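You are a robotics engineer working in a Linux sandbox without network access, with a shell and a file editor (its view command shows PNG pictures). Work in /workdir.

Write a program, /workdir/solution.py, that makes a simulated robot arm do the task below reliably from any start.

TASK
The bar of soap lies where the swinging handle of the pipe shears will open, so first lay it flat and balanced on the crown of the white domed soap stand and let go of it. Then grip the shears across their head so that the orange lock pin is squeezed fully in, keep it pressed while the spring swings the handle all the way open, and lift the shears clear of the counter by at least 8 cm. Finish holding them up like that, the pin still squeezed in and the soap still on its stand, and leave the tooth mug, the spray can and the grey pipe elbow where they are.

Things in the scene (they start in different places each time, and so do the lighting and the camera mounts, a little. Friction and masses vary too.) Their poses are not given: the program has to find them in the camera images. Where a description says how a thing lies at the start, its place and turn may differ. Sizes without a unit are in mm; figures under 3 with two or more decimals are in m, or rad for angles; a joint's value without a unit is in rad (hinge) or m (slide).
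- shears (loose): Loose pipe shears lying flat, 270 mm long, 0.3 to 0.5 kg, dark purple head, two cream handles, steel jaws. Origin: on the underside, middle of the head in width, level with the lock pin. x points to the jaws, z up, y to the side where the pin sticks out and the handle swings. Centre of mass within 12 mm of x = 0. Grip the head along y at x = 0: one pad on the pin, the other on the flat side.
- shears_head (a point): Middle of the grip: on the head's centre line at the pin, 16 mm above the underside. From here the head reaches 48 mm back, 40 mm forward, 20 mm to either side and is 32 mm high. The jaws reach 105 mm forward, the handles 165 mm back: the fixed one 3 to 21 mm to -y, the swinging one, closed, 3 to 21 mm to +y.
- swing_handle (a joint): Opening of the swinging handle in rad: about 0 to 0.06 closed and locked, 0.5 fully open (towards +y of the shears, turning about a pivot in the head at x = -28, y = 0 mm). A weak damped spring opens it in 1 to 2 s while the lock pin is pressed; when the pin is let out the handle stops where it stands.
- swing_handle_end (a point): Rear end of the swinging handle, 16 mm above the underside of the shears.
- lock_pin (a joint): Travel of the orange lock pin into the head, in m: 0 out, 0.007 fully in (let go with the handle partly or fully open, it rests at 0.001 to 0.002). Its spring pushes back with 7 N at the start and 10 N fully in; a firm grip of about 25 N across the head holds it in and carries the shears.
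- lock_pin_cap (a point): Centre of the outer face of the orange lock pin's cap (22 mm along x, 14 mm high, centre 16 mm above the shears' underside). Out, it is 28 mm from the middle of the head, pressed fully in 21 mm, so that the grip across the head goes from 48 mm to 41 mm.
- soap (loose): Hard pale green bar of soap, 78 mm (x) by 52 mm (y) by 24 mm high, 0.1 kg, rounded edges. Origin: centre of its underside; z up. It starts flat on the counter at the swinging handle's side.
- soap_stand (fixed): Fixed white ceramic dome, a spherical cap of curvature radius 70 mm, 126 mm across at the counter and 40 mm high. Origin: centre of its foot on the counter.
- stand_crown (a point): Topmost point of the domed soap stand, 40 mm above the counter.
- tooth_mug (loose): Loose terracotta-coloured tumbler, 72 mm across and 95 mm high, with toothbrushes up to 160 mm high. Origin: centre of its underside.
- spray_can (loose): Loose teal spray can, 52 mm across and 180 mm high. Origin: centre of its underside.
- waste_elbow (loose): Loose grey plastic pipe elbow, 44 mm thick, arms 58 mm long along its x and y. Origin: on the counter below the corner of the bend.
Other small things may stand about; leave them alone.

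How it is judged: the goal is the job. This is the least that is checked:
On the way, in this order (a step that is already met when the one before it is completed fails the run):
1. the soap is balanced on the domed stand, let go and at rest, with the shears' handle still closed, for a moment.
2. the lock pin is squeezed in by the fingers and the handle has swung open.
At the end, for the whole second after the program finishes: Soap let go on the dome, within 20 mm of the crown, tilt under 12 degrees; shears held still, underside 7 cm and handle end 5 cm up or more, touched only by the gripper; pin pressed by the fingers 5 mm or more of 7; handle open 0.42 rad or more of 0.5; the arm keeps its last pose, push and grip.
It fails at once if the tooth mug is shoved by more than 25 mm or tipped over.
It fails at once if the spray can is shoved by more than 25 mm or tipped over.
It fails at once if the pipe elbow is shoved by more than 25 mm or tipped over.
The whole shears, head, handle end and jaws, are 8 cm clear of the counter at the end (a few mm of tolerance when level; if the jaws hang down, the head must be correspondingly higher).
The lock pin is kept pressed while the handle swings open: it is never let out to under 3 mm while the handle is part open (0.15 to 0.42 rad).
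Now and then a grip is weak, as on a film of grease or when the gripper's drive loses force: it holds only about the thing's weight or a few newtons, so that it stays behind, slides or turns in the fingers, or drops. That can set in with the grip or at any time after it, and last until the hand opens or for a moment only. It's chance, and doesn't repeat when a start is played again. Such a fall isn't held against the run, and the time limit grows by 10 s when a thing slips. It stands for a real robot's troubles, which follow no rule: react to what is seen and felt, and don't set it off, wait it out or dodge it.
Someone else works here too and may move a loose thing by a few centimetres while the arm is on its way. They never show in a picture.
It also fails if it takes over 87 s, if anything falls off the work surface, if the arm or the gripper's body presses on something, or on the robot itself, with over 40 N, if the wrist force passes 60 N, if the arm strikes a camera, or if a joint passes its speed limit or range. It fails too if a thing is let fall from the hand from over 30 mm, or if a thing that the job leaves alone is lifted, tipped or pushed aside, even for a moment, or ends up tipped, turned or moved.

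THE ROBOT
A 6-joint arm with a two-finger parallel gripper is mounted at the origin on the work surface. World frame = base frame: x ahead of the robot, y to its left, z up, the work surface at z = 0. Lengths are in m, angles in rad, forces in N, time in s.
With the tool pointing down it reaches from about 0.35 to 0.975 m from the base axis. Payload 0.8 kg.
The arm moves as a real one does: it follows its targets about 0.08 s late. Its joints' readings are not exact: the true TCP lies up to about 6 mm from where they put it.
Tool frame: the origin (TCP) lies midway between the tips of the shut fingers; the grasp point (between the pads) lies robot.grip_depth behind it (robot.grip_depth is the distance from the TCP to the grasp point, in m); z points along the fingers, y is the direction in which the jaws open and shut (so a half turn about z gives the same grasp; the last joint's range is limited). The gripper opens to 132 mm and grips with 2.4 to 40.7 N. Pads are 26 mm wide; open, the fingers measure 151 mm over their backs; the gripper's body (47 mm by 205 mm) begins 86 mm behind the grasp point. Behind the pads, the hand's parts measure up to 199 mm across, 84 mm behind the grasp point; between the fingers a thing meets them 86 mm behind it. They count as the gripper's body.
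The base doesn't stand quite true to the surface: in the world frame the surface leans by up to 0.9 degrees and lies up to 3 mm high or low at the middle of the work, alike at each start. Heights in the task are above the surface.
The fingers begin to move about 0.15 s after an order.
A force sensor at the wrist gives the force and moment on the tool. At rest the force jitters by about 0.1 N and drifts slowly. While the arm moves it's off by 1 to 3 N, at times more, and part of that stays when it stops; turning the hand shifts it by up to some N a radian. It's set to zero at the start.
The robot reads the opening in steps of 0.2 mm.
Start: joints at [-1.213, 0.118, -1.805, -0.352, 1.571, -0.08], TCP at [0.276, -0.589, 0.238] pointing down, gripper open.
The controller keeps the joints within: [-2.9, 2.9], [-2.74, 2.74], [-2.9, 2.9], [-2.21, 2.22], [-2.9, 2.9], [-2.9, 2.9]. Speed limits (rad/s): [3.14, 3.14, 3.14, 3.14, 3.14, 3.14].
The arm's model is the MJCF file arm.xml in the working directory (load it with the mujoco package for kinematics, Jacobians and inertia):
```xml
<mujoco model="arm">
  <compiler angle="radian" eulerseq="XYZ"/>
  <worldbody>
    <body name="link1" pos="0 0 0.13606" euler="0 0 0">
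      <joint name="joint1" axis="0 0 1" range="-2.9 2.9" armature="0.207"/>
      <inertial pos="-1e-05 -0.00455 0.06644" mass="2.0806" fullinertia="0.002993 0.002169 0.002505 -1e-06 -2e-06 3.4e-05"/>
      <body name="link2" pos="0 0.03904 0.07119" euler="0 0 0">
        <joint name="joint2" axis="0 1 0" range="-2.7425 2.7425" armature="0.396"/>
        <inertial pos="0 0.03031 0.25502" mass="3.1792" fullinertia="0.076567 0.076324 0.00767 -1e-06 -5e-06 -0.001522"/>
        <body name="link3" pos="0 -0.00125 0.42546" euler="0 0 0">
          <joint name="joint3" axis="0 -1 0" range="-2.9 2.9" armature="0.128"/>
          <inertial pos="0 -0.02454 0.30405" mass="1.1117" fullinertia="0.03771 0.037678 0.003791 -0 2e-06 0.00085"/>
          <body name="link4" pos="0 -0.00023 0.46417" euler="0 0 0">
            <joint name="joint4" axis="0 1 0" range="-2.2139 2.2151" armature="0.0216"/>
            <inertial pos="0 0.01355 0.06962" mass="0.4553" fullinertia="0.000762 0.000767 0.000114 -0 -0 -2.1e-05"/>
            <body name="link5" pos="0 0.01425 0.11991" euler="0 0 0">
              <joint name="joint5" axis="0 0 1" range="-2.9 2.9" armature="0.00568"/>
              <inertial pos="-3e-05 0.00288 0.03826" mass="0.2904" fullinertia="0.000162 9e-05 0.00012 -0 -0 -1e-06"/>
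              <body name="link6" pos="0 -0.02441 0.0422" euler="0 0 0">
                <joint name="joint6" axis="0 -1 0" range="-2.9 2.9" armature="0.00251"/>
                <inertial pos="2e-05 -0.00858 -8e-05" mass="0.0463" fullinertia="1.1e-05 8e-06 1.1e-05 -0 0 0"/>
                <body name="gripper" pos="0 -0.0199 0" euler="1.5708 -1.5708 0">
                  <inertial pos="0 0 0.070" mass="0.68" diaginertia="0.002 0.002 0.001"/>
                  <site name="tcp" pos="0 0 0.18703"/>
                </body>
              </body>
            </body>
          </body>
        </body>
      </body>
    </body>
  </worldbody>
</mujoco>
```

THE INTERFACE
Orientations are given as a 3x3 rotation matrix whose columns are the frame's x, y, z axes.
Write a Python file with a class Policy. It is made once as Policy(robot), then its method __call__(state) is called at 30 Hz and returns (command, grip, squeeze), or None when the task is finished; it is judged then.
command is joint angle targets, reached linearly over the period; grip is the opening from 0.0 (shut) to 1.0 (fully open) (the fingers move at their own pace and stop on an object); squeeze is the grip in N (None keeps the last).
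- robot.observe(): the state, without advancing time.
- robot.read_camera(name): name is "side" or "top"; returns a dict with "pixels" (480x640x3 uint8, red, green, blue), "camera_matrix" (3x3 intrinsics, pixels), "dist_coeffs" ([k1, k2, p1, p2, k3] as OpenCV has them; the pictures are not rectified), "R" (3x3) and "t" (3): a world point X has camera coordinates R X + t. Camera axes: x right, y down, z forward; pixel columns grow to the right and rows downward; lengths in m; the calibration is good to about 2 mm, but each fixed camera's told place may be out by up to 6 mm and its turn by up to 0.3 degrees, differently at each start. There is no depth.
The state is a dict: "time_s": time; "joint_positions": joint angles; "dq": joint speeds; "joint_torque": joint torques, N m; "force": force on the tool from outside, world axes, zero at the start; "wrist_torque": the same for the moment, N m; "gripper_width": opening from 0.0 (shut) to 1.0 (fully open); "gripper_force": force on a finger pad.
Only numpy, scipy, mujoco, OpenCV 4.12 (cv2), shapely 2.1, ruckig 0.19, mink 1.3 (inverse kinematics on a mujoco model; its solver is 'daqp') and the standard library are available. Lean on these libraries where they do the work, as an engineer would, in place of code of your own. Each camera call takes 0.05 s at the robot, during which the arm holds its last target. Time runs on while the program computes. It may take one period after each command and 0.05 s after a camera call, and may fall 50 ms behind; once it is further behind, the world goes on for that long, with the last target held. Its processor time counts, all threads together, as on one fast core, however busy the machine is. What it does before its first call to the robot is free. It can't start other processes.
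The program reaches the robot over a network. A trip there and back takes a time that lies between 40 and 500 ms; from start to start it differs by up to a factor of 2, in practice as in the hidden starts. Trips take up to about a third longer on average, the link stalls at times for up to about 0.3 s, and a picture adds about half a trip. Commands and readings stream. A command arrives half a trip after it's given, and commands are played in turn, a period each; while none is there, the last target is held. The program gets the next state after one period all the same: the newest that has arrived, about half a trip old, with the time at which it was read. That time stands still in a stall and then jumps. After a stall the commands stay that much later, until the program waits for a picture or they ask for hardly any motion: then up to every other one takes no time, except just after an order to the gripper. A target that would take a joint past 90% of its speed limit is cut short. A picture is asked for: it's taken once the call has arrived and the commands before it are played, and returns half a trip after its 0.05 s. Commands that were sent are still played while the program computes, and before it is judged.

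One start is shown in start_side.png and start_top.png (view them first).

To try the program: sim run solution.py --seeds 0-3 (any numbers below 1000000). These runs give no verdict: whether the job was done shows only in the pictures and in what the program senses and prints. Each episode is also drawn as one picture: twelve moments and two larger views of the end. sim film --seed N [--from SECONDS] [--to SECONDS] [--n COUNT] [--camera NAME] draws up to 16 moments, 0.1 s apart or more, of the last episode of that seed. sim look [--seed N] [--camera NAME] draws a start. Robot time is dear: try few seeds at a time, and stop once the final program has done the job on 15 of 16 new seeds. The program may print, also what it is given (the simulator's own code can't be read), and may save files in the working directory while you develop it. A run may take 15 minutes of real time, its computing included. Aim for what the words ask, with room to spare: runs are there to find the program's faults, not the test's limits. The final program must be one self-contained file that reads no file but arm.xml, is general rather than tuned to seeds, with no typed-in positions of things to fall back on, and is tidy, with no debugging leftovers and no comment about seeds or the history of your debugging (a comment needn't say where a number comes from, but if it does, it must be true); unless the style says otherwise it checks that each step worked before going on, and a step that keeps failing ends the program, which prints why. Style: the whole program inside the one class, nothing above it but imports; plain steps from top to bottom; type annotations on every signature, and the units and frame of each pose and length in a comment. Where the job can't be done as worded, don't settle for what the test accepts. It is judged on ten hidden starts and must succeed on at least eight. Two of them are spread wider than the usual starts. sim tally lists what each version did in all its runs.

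View /workdir/start_side.png

View /workdir/start_top.png

```bash
cd /workdir; ls -la; sim --help; sim run --help; sim look --help; sim film --help; nproc; python -V
```

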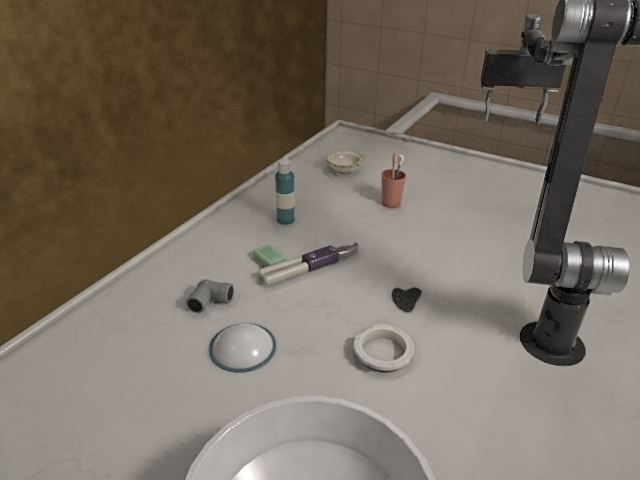

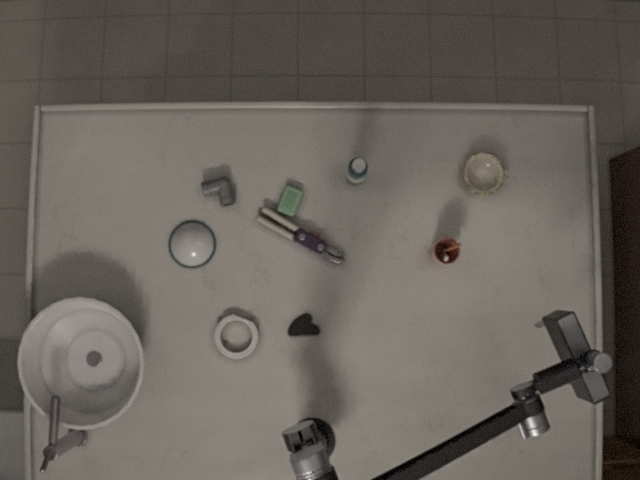

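```text
total 760
drwxr-xr-x  3 agent agent   4096 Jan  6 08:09 .
drwxr-xr-x 23 root  root    4096 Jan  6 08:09 ..
-rw-r--r--  1 agent agent   2073 Jan  1  1970 arm.xml
drwxr-xr-x  2 agent agent   4096 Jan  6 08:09 pics
-rw-r--r--  1 agent agent 371804 Jan  1  1970 start_side.png
-rw-r--r--  1 agent agent 385745 Jan  1  1970 start_top.png
usage: sim [-h] {run,look,film,tally} ...

positional arguments:
  {run,look,film,tally}

options:
  -h, --help            show this help message and exit
usage: sim run [-h] [--seeds SEEDS] [--film] program

positional arguments:
  program

options:
  -h, --help     show this help message and exit
  --seeds SEEDS
  --film
usage: sim look [-h] [--seed SEED] [--camera CAMERA]

options:
  -h, --help       show this help message and exit
  --seed SEED
  --camera CAMERA
usage: sim film [-h] [--seed SEED] [--from START] [--to STOP] [--n N]
                [--camera CAMERA]

options:
  -h, --help       show this help message and exit
  --seed SEED
  --from START
  --to STOP
  --n N
  --camera CAMERA
4
Python 3.13.15
```

```bash
cd /workdir; for s in 0 1; do sim look --seed $s; done; ls -la pics; sim tally
```

```text
picture: /workdir/pics/look_1.png
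picture: /workdir/pics/look_2.png
total 740
drwxr-xr-x 2 agent agent   4096 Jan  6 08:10 .
drwxr-xr-x 3 agent agent   4096 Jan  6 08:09 ..
-rw-r--r-- 1 agent agent 373238 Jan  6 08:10 look_1.png
-rw-r--r-- 1 agent agent 368869 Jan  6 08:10 look_2.png
no runs yet
```

```bash
cd /workdir; mkdir -p data; cat > probe.py <<'E'
import numpy as np, pickle, glob, time
class Policy:
    def __init__(self, robot):
        self.r=robot
    def __call__(self, s):
        r=self.r
        d={'s':s,'gd':r.grip_depth}
        for i in range(3):
            for c in ('top','side'):
                d[c,i]=r.read_camera(c)
                print(r.observe()['time_s'])
        n=len(glob.glob('/workdir/data/p*.pkl'))
        pickle.dump(d,open('/workdir/data/p%02d.pkl'%n,'wb'))
        if n==0:
            print(s,r.grip_depth,[a for a in dir(r) if a[0]!='_'])
        if n<2:
            for c in ('top','side'): print({k:v for k,v in d[c,0].items() if k!='pixels'})
        return None
E
sim run probe.py --seeds 0-1; ls data pics
```

```text
seed 0: ran (2.12 s)
  peaks (forces smoothed over 0.04 s; joint_speed as a share of its limit): {'wrist_N': 0.03, 'joint_speed': 0.0}
  printed:
    0.1167
    0.25
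    0.3833
    0.525
    0.6583
    0.7917
    {'camera_matrix': array([[614.92381043,   0.        , 320.04372439],
           [  0.        , 614.92381043, 232.50310522],
           [  0.        ,   0.        ,   1.        ]]), 'dist_coeffs': array([-0.13201836,  0.        ,  0.        ,  0.        ,  0.        ]), 'R': array([[ 0.01108809, -0.99992154, -0.00582791],
           [-0.99809542, -0.01071376, -0.06075159],
           [ 0.06068439,  0.00649043, -0.9981359 ]]), 't': array([-0.02567028,  0.55967249,  1.66722586])}
    {'camera_matrix': array([[551.35859011,   0.        , 319.98517069],
           [  0.        , 551.35859011, 233.99561291],
           [  0.        ,   0.        ,   1.        ]]), 'dist_coeffs': array([0.01585483, 0.        , 0.        , 0.        , 0.        ]), 'R': array([[-8.68048407e-01, -4.96479556e-01, -1.12765192e-04],
           [-2.82615311e-01,  4.94313345e-01, -8.22060158e-01],
           [ 4.08191804e-01, -7.13556141e-01, -5.69400636e-01]]), 't': array([0.47589352, 0.21250909, 1.13487132])}
seed 1: ran (2.08 s)
  peaks (forces smoothed over 0.04 s; joint_speed as a share of its limit): {'wrist_N': 0.03, 'joint_speed': 0.0}
  printed:
    0.1083
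    0.2417
    0.375
    0.5
    0.6333
    0.7583
    {'time_s': 0.0, 'joint_positions': array([-1.21490212,  0.1182305 , -1.80553965, -0.33702561,  1.56582897,
           -0.08007197]), 'dq': array([-0.00057375, -0.00155722,  0.00318823, -0.00165897, -0.00706101,
           -0.00101466]), 'joint_torque': array([ 7.28582480e-02, -1.90299922e+01,  1.51464167e+01, -1.79181481e+00,
            1.47431832e-02,  1.21343776e-02]), 'force': array([0., 0., 0.]), 'wrist_torque': array([0.00842426, 0.00561585, 0.00317435]), 'gripper_force': 0.0, 'gripper_width': 0.9994559468036873} 0.0115 ['Unreachable', 'grip_depth', 'observe', 'read_camera']
    {'camera_matrix': array([[614.92381043,   0.        , 320.04372439],
           [  0.        , 614.92381043, 232.50310522],
           [  0.        ,   0.        ,   1.        ]]), 'dist_coeffs': array([-0.13201836,  0.        ,  0.        ,  0.        ,  0.        ]), 'R': array([[ 0.01443099, -0.99983725,  0.01082677],
           [-0.9978912 , -0.01508652, -0.06313128],
           [ 0.06328434, -0.0098929 , -0.9979465 ]]), 't': array([-0.03449876,  0.56186902,  1.64751547])}
    {'camera_matrix': array([[551.35859011,   0.        , 319.98517069],
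           [  0.        , 551.35859011, 233.99561291],
           [  0.        ,   0.        ,   1.        ]]), 'dist_coeffs': array([0.01585483, 0.        , 0.        , 0.        , 0.        ]), 'R': array([[-0.87854604, -0.47764983,  0.00273696],
           [-0.2727704 ,  0.49698903, -0.82377073],
           [ 0.39211371, -0.72446708, -0.56691648]]), 't': array([0.46918126, 0.21347577, 1.13251348])}
2 run
data:
p00.pkl
p01.pkl

pics:
look_1.png
look_2.png
```

```bash
cd /workdir; sed -i "s/n=len(glob.glob.*/n=9/; s#'/workdir/data/p%02d.pkl'%n#'/workdir/data/q%d.pkl'%int(abs(d['top',0]['t'][0])*1e7)#; s/print(r.observe().*/pass/" probe.py; sed -i "s/        return None/        print(int(abs(d['top',0]['t'][0])*1e7)); return None/" probe.py; sim run probe.py --seeds 2-17 | grep -v peaks | tr '\n' ' '; cat > mont.py <<'E'
import pickle,glob,cv2,numpy as np
fs=sorted(glob.glob('data/*.pkl'))
for c in('top','side'):
    ims=[]
    for f in fs:
        d=pickle.load(open(f,'rb')); im=d[c,0]['pixels'][:,:,::-1].copy()
        im=im[90:410,90:570] if c=='top' else im[100:420,60:540]
        im=im.copy();cv2.putText(im,f[5:-4],(5,15),0,.5,(0,0,255)); ims.append(im)
    for k in range(2):
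        cv2.imwrite(f'pics/m_{c}{k}.png',np.vstack([np.hstack(ims[k*9+i*3:k*9+i*3+3]) for i in range(3)]))
E
python mont.py
```

View /workdir/pics/m_top0.png

View /workdir/pics/m_top1.png

View /workdir/pics/m_side0.png

```text
seed 2: ran (2.02 s)   printed:     65275 seed 3: ran (1.98 s)   printed:     323541 seed 4: ran (1.97 s)   printed:     125739 seed 5: ran (1.97 s)   printed:     245586 seed 6: ran (2.02 s)   printed:     414522 seed 7: ran (2.05 s)   printed:     172560 seed 8: ran (2.23 s)   printed:     277708 seed 9: ran (2.02 s)   printed:     157198 seed 10: ran (1.98 s)   printed:     272374 seed 11: ran (2.1 s)   printed:     43757 seed 12: ran (2.17 s)   printed:     89635 seed 13: ran (2.07 s)   printed:     53473 seed 14: ran (2.12 s)   printed:     16562 seed 15: ran (2.03 s)   printed:     45533 seed 16: ran (2.11 s)   printed:     58474 seed 17: ran (1.97 s)   printed:     302805 16 run
```

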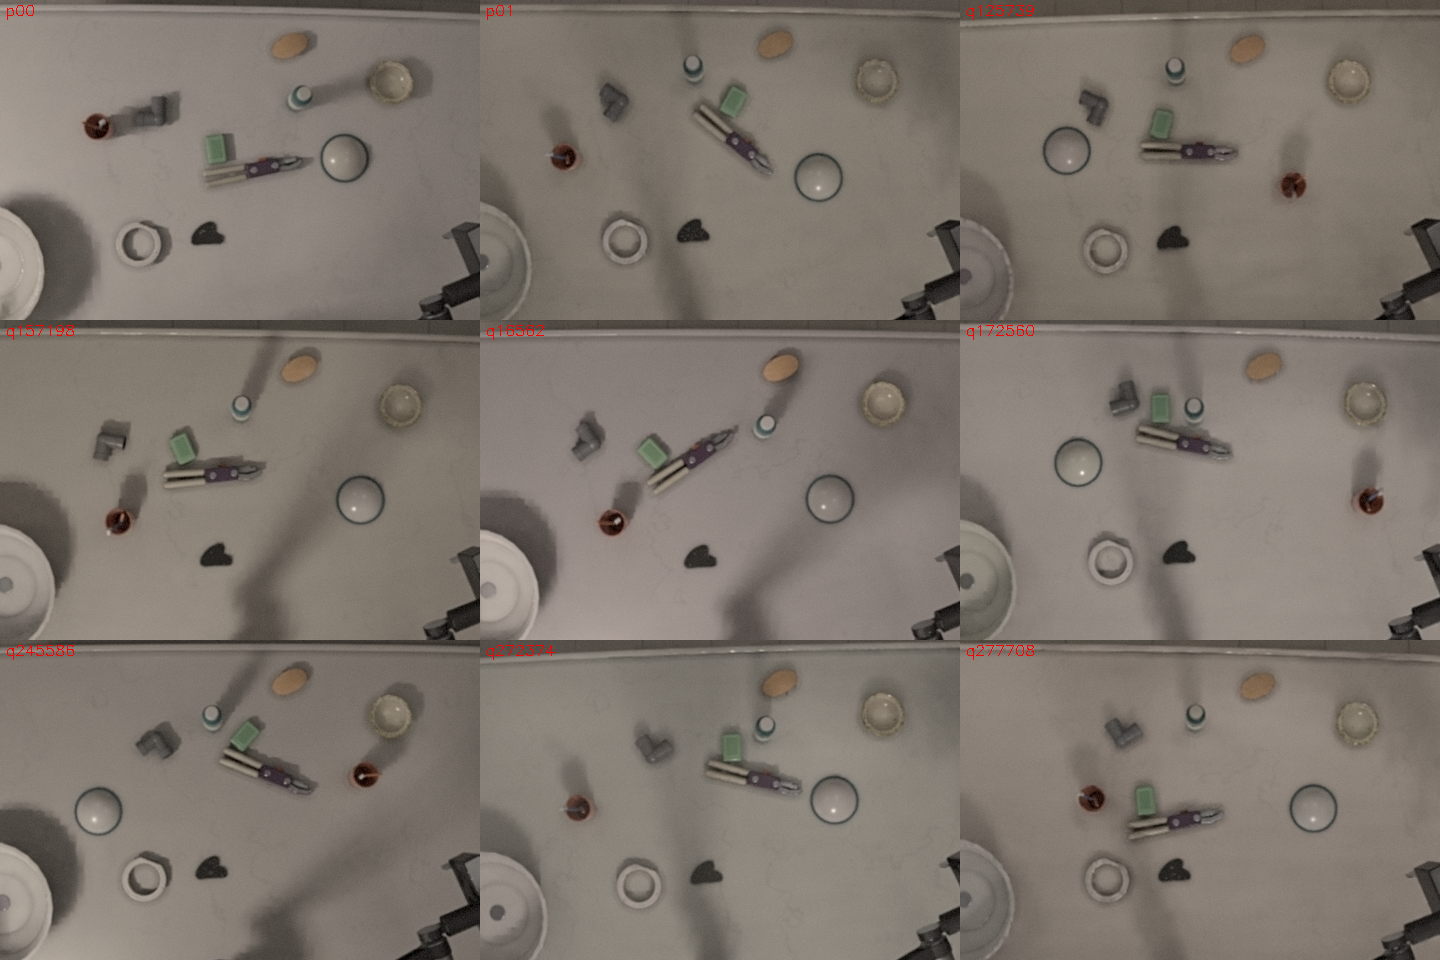

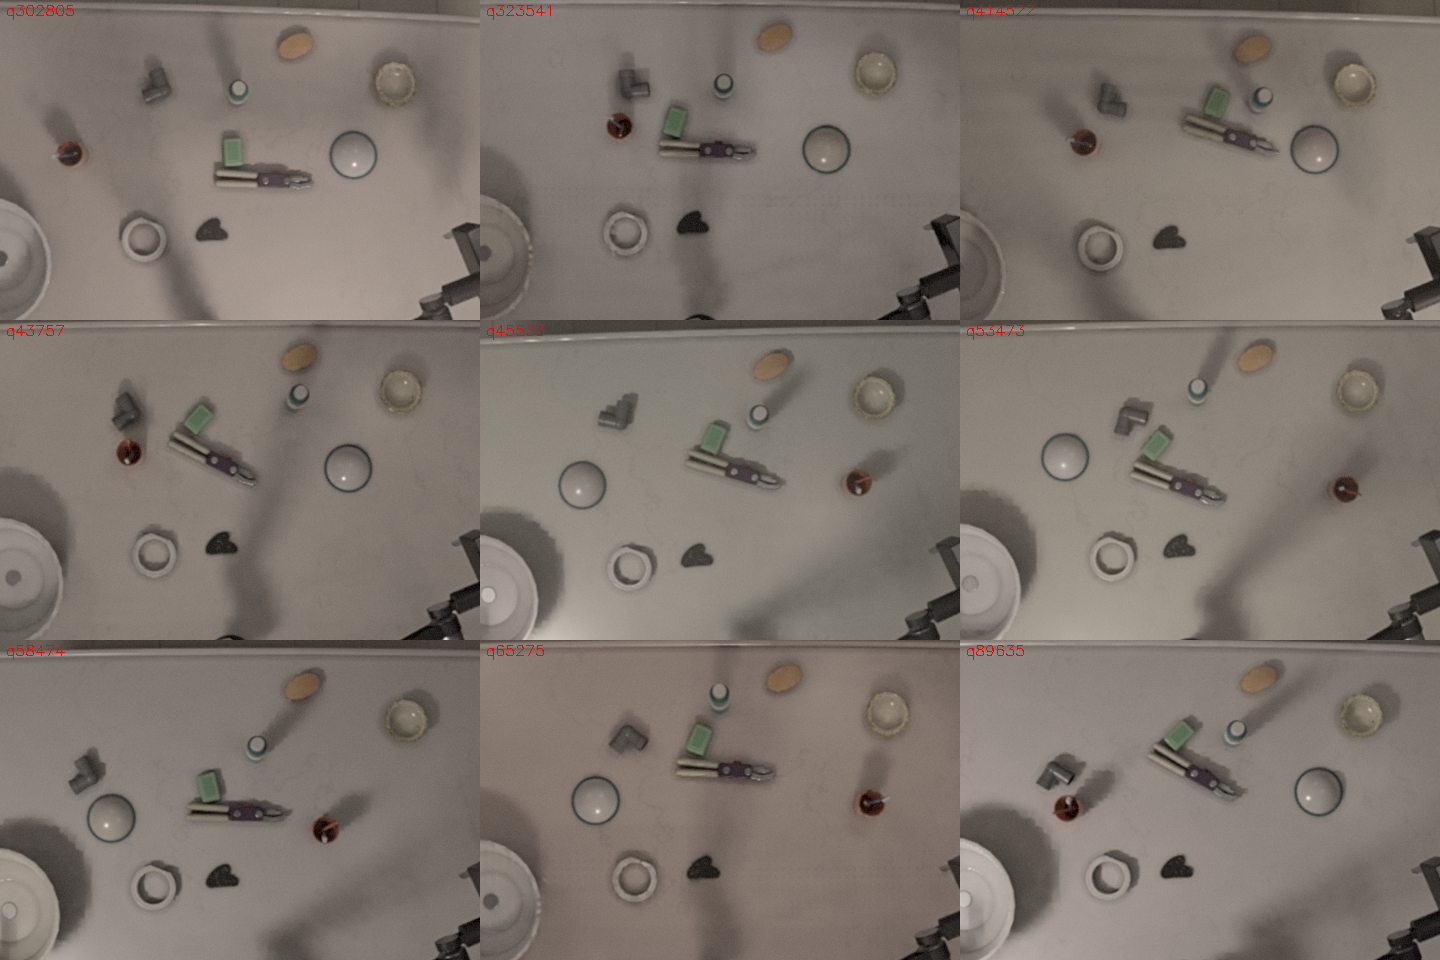

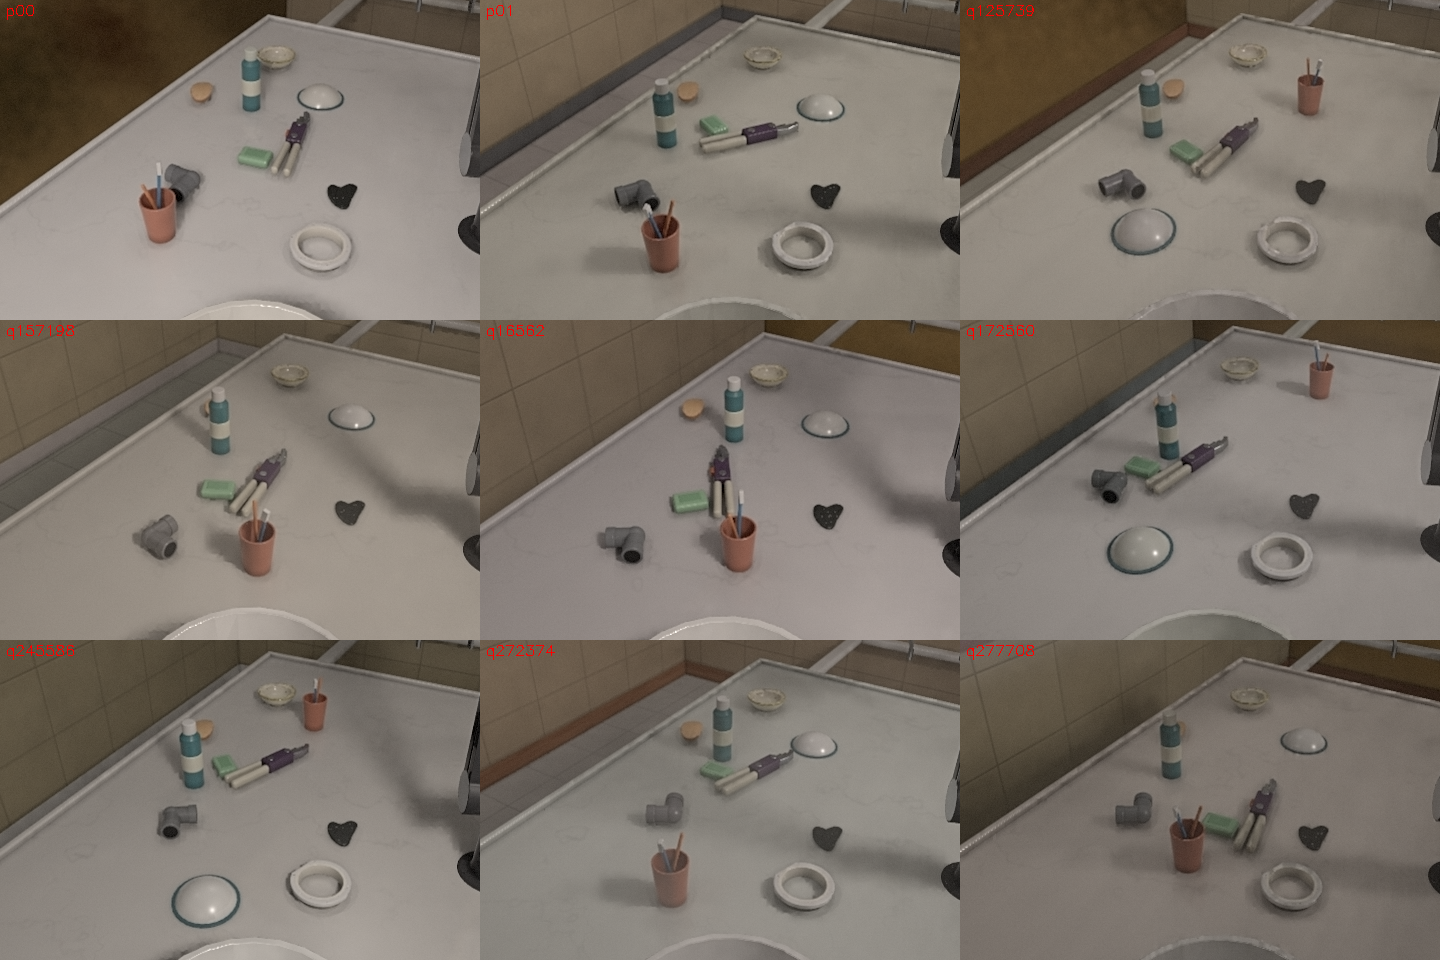

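```bash
cd /workdir; cat > zoom.py <<'E'
import pickle,glob,cv2,numpy as np
def ortho(cam,cx,cy,z,h=.2,res=.0005):
    n=int(2*h/res); a=(np.arange(n)-n/2+.5)*res
    X,Y=np.meshgrid(cx-a,cy-a,indexing='ij')
    P=np.stack([X,Y,np.full_like(X,z)],-1).reshape(-1,3)
    uv=cv2.projectPoints(P,cv2.Rodrigues(cam['R'])[0],cam['t'],cam['camera_matrix'],cam['dist_coeffs'])[0].reshape(n,n,2).astype('f4')
    return cv2.remap(cam['pixels'],uv,None,cv2.INTER_CUBIC)[:,:,::-1]
if __name__=='__main__':
    rows=[]
    for f,(x,y) in (('q172560',(.72,.02)),('q245586',(.72,-.06))):
        d=pickle.load(open(f'data/{f}.pkl','rb'))
        rows.append(np.hstack([ortho(d[c,0],x,y,.024) for c in('top','side')]))
        print(np.std(d['top',0]['pixels'].astype(float)-d['top',1]['pixels']))
    cv2.imwrite('pics/z.png',np.clip(np.vstack(rows)*1.5,0,255).astype('u1'))
E
python zoom.py
```

View /workdir/pics/z.png

```text
3.035323890376954
3.5580425096275103
```

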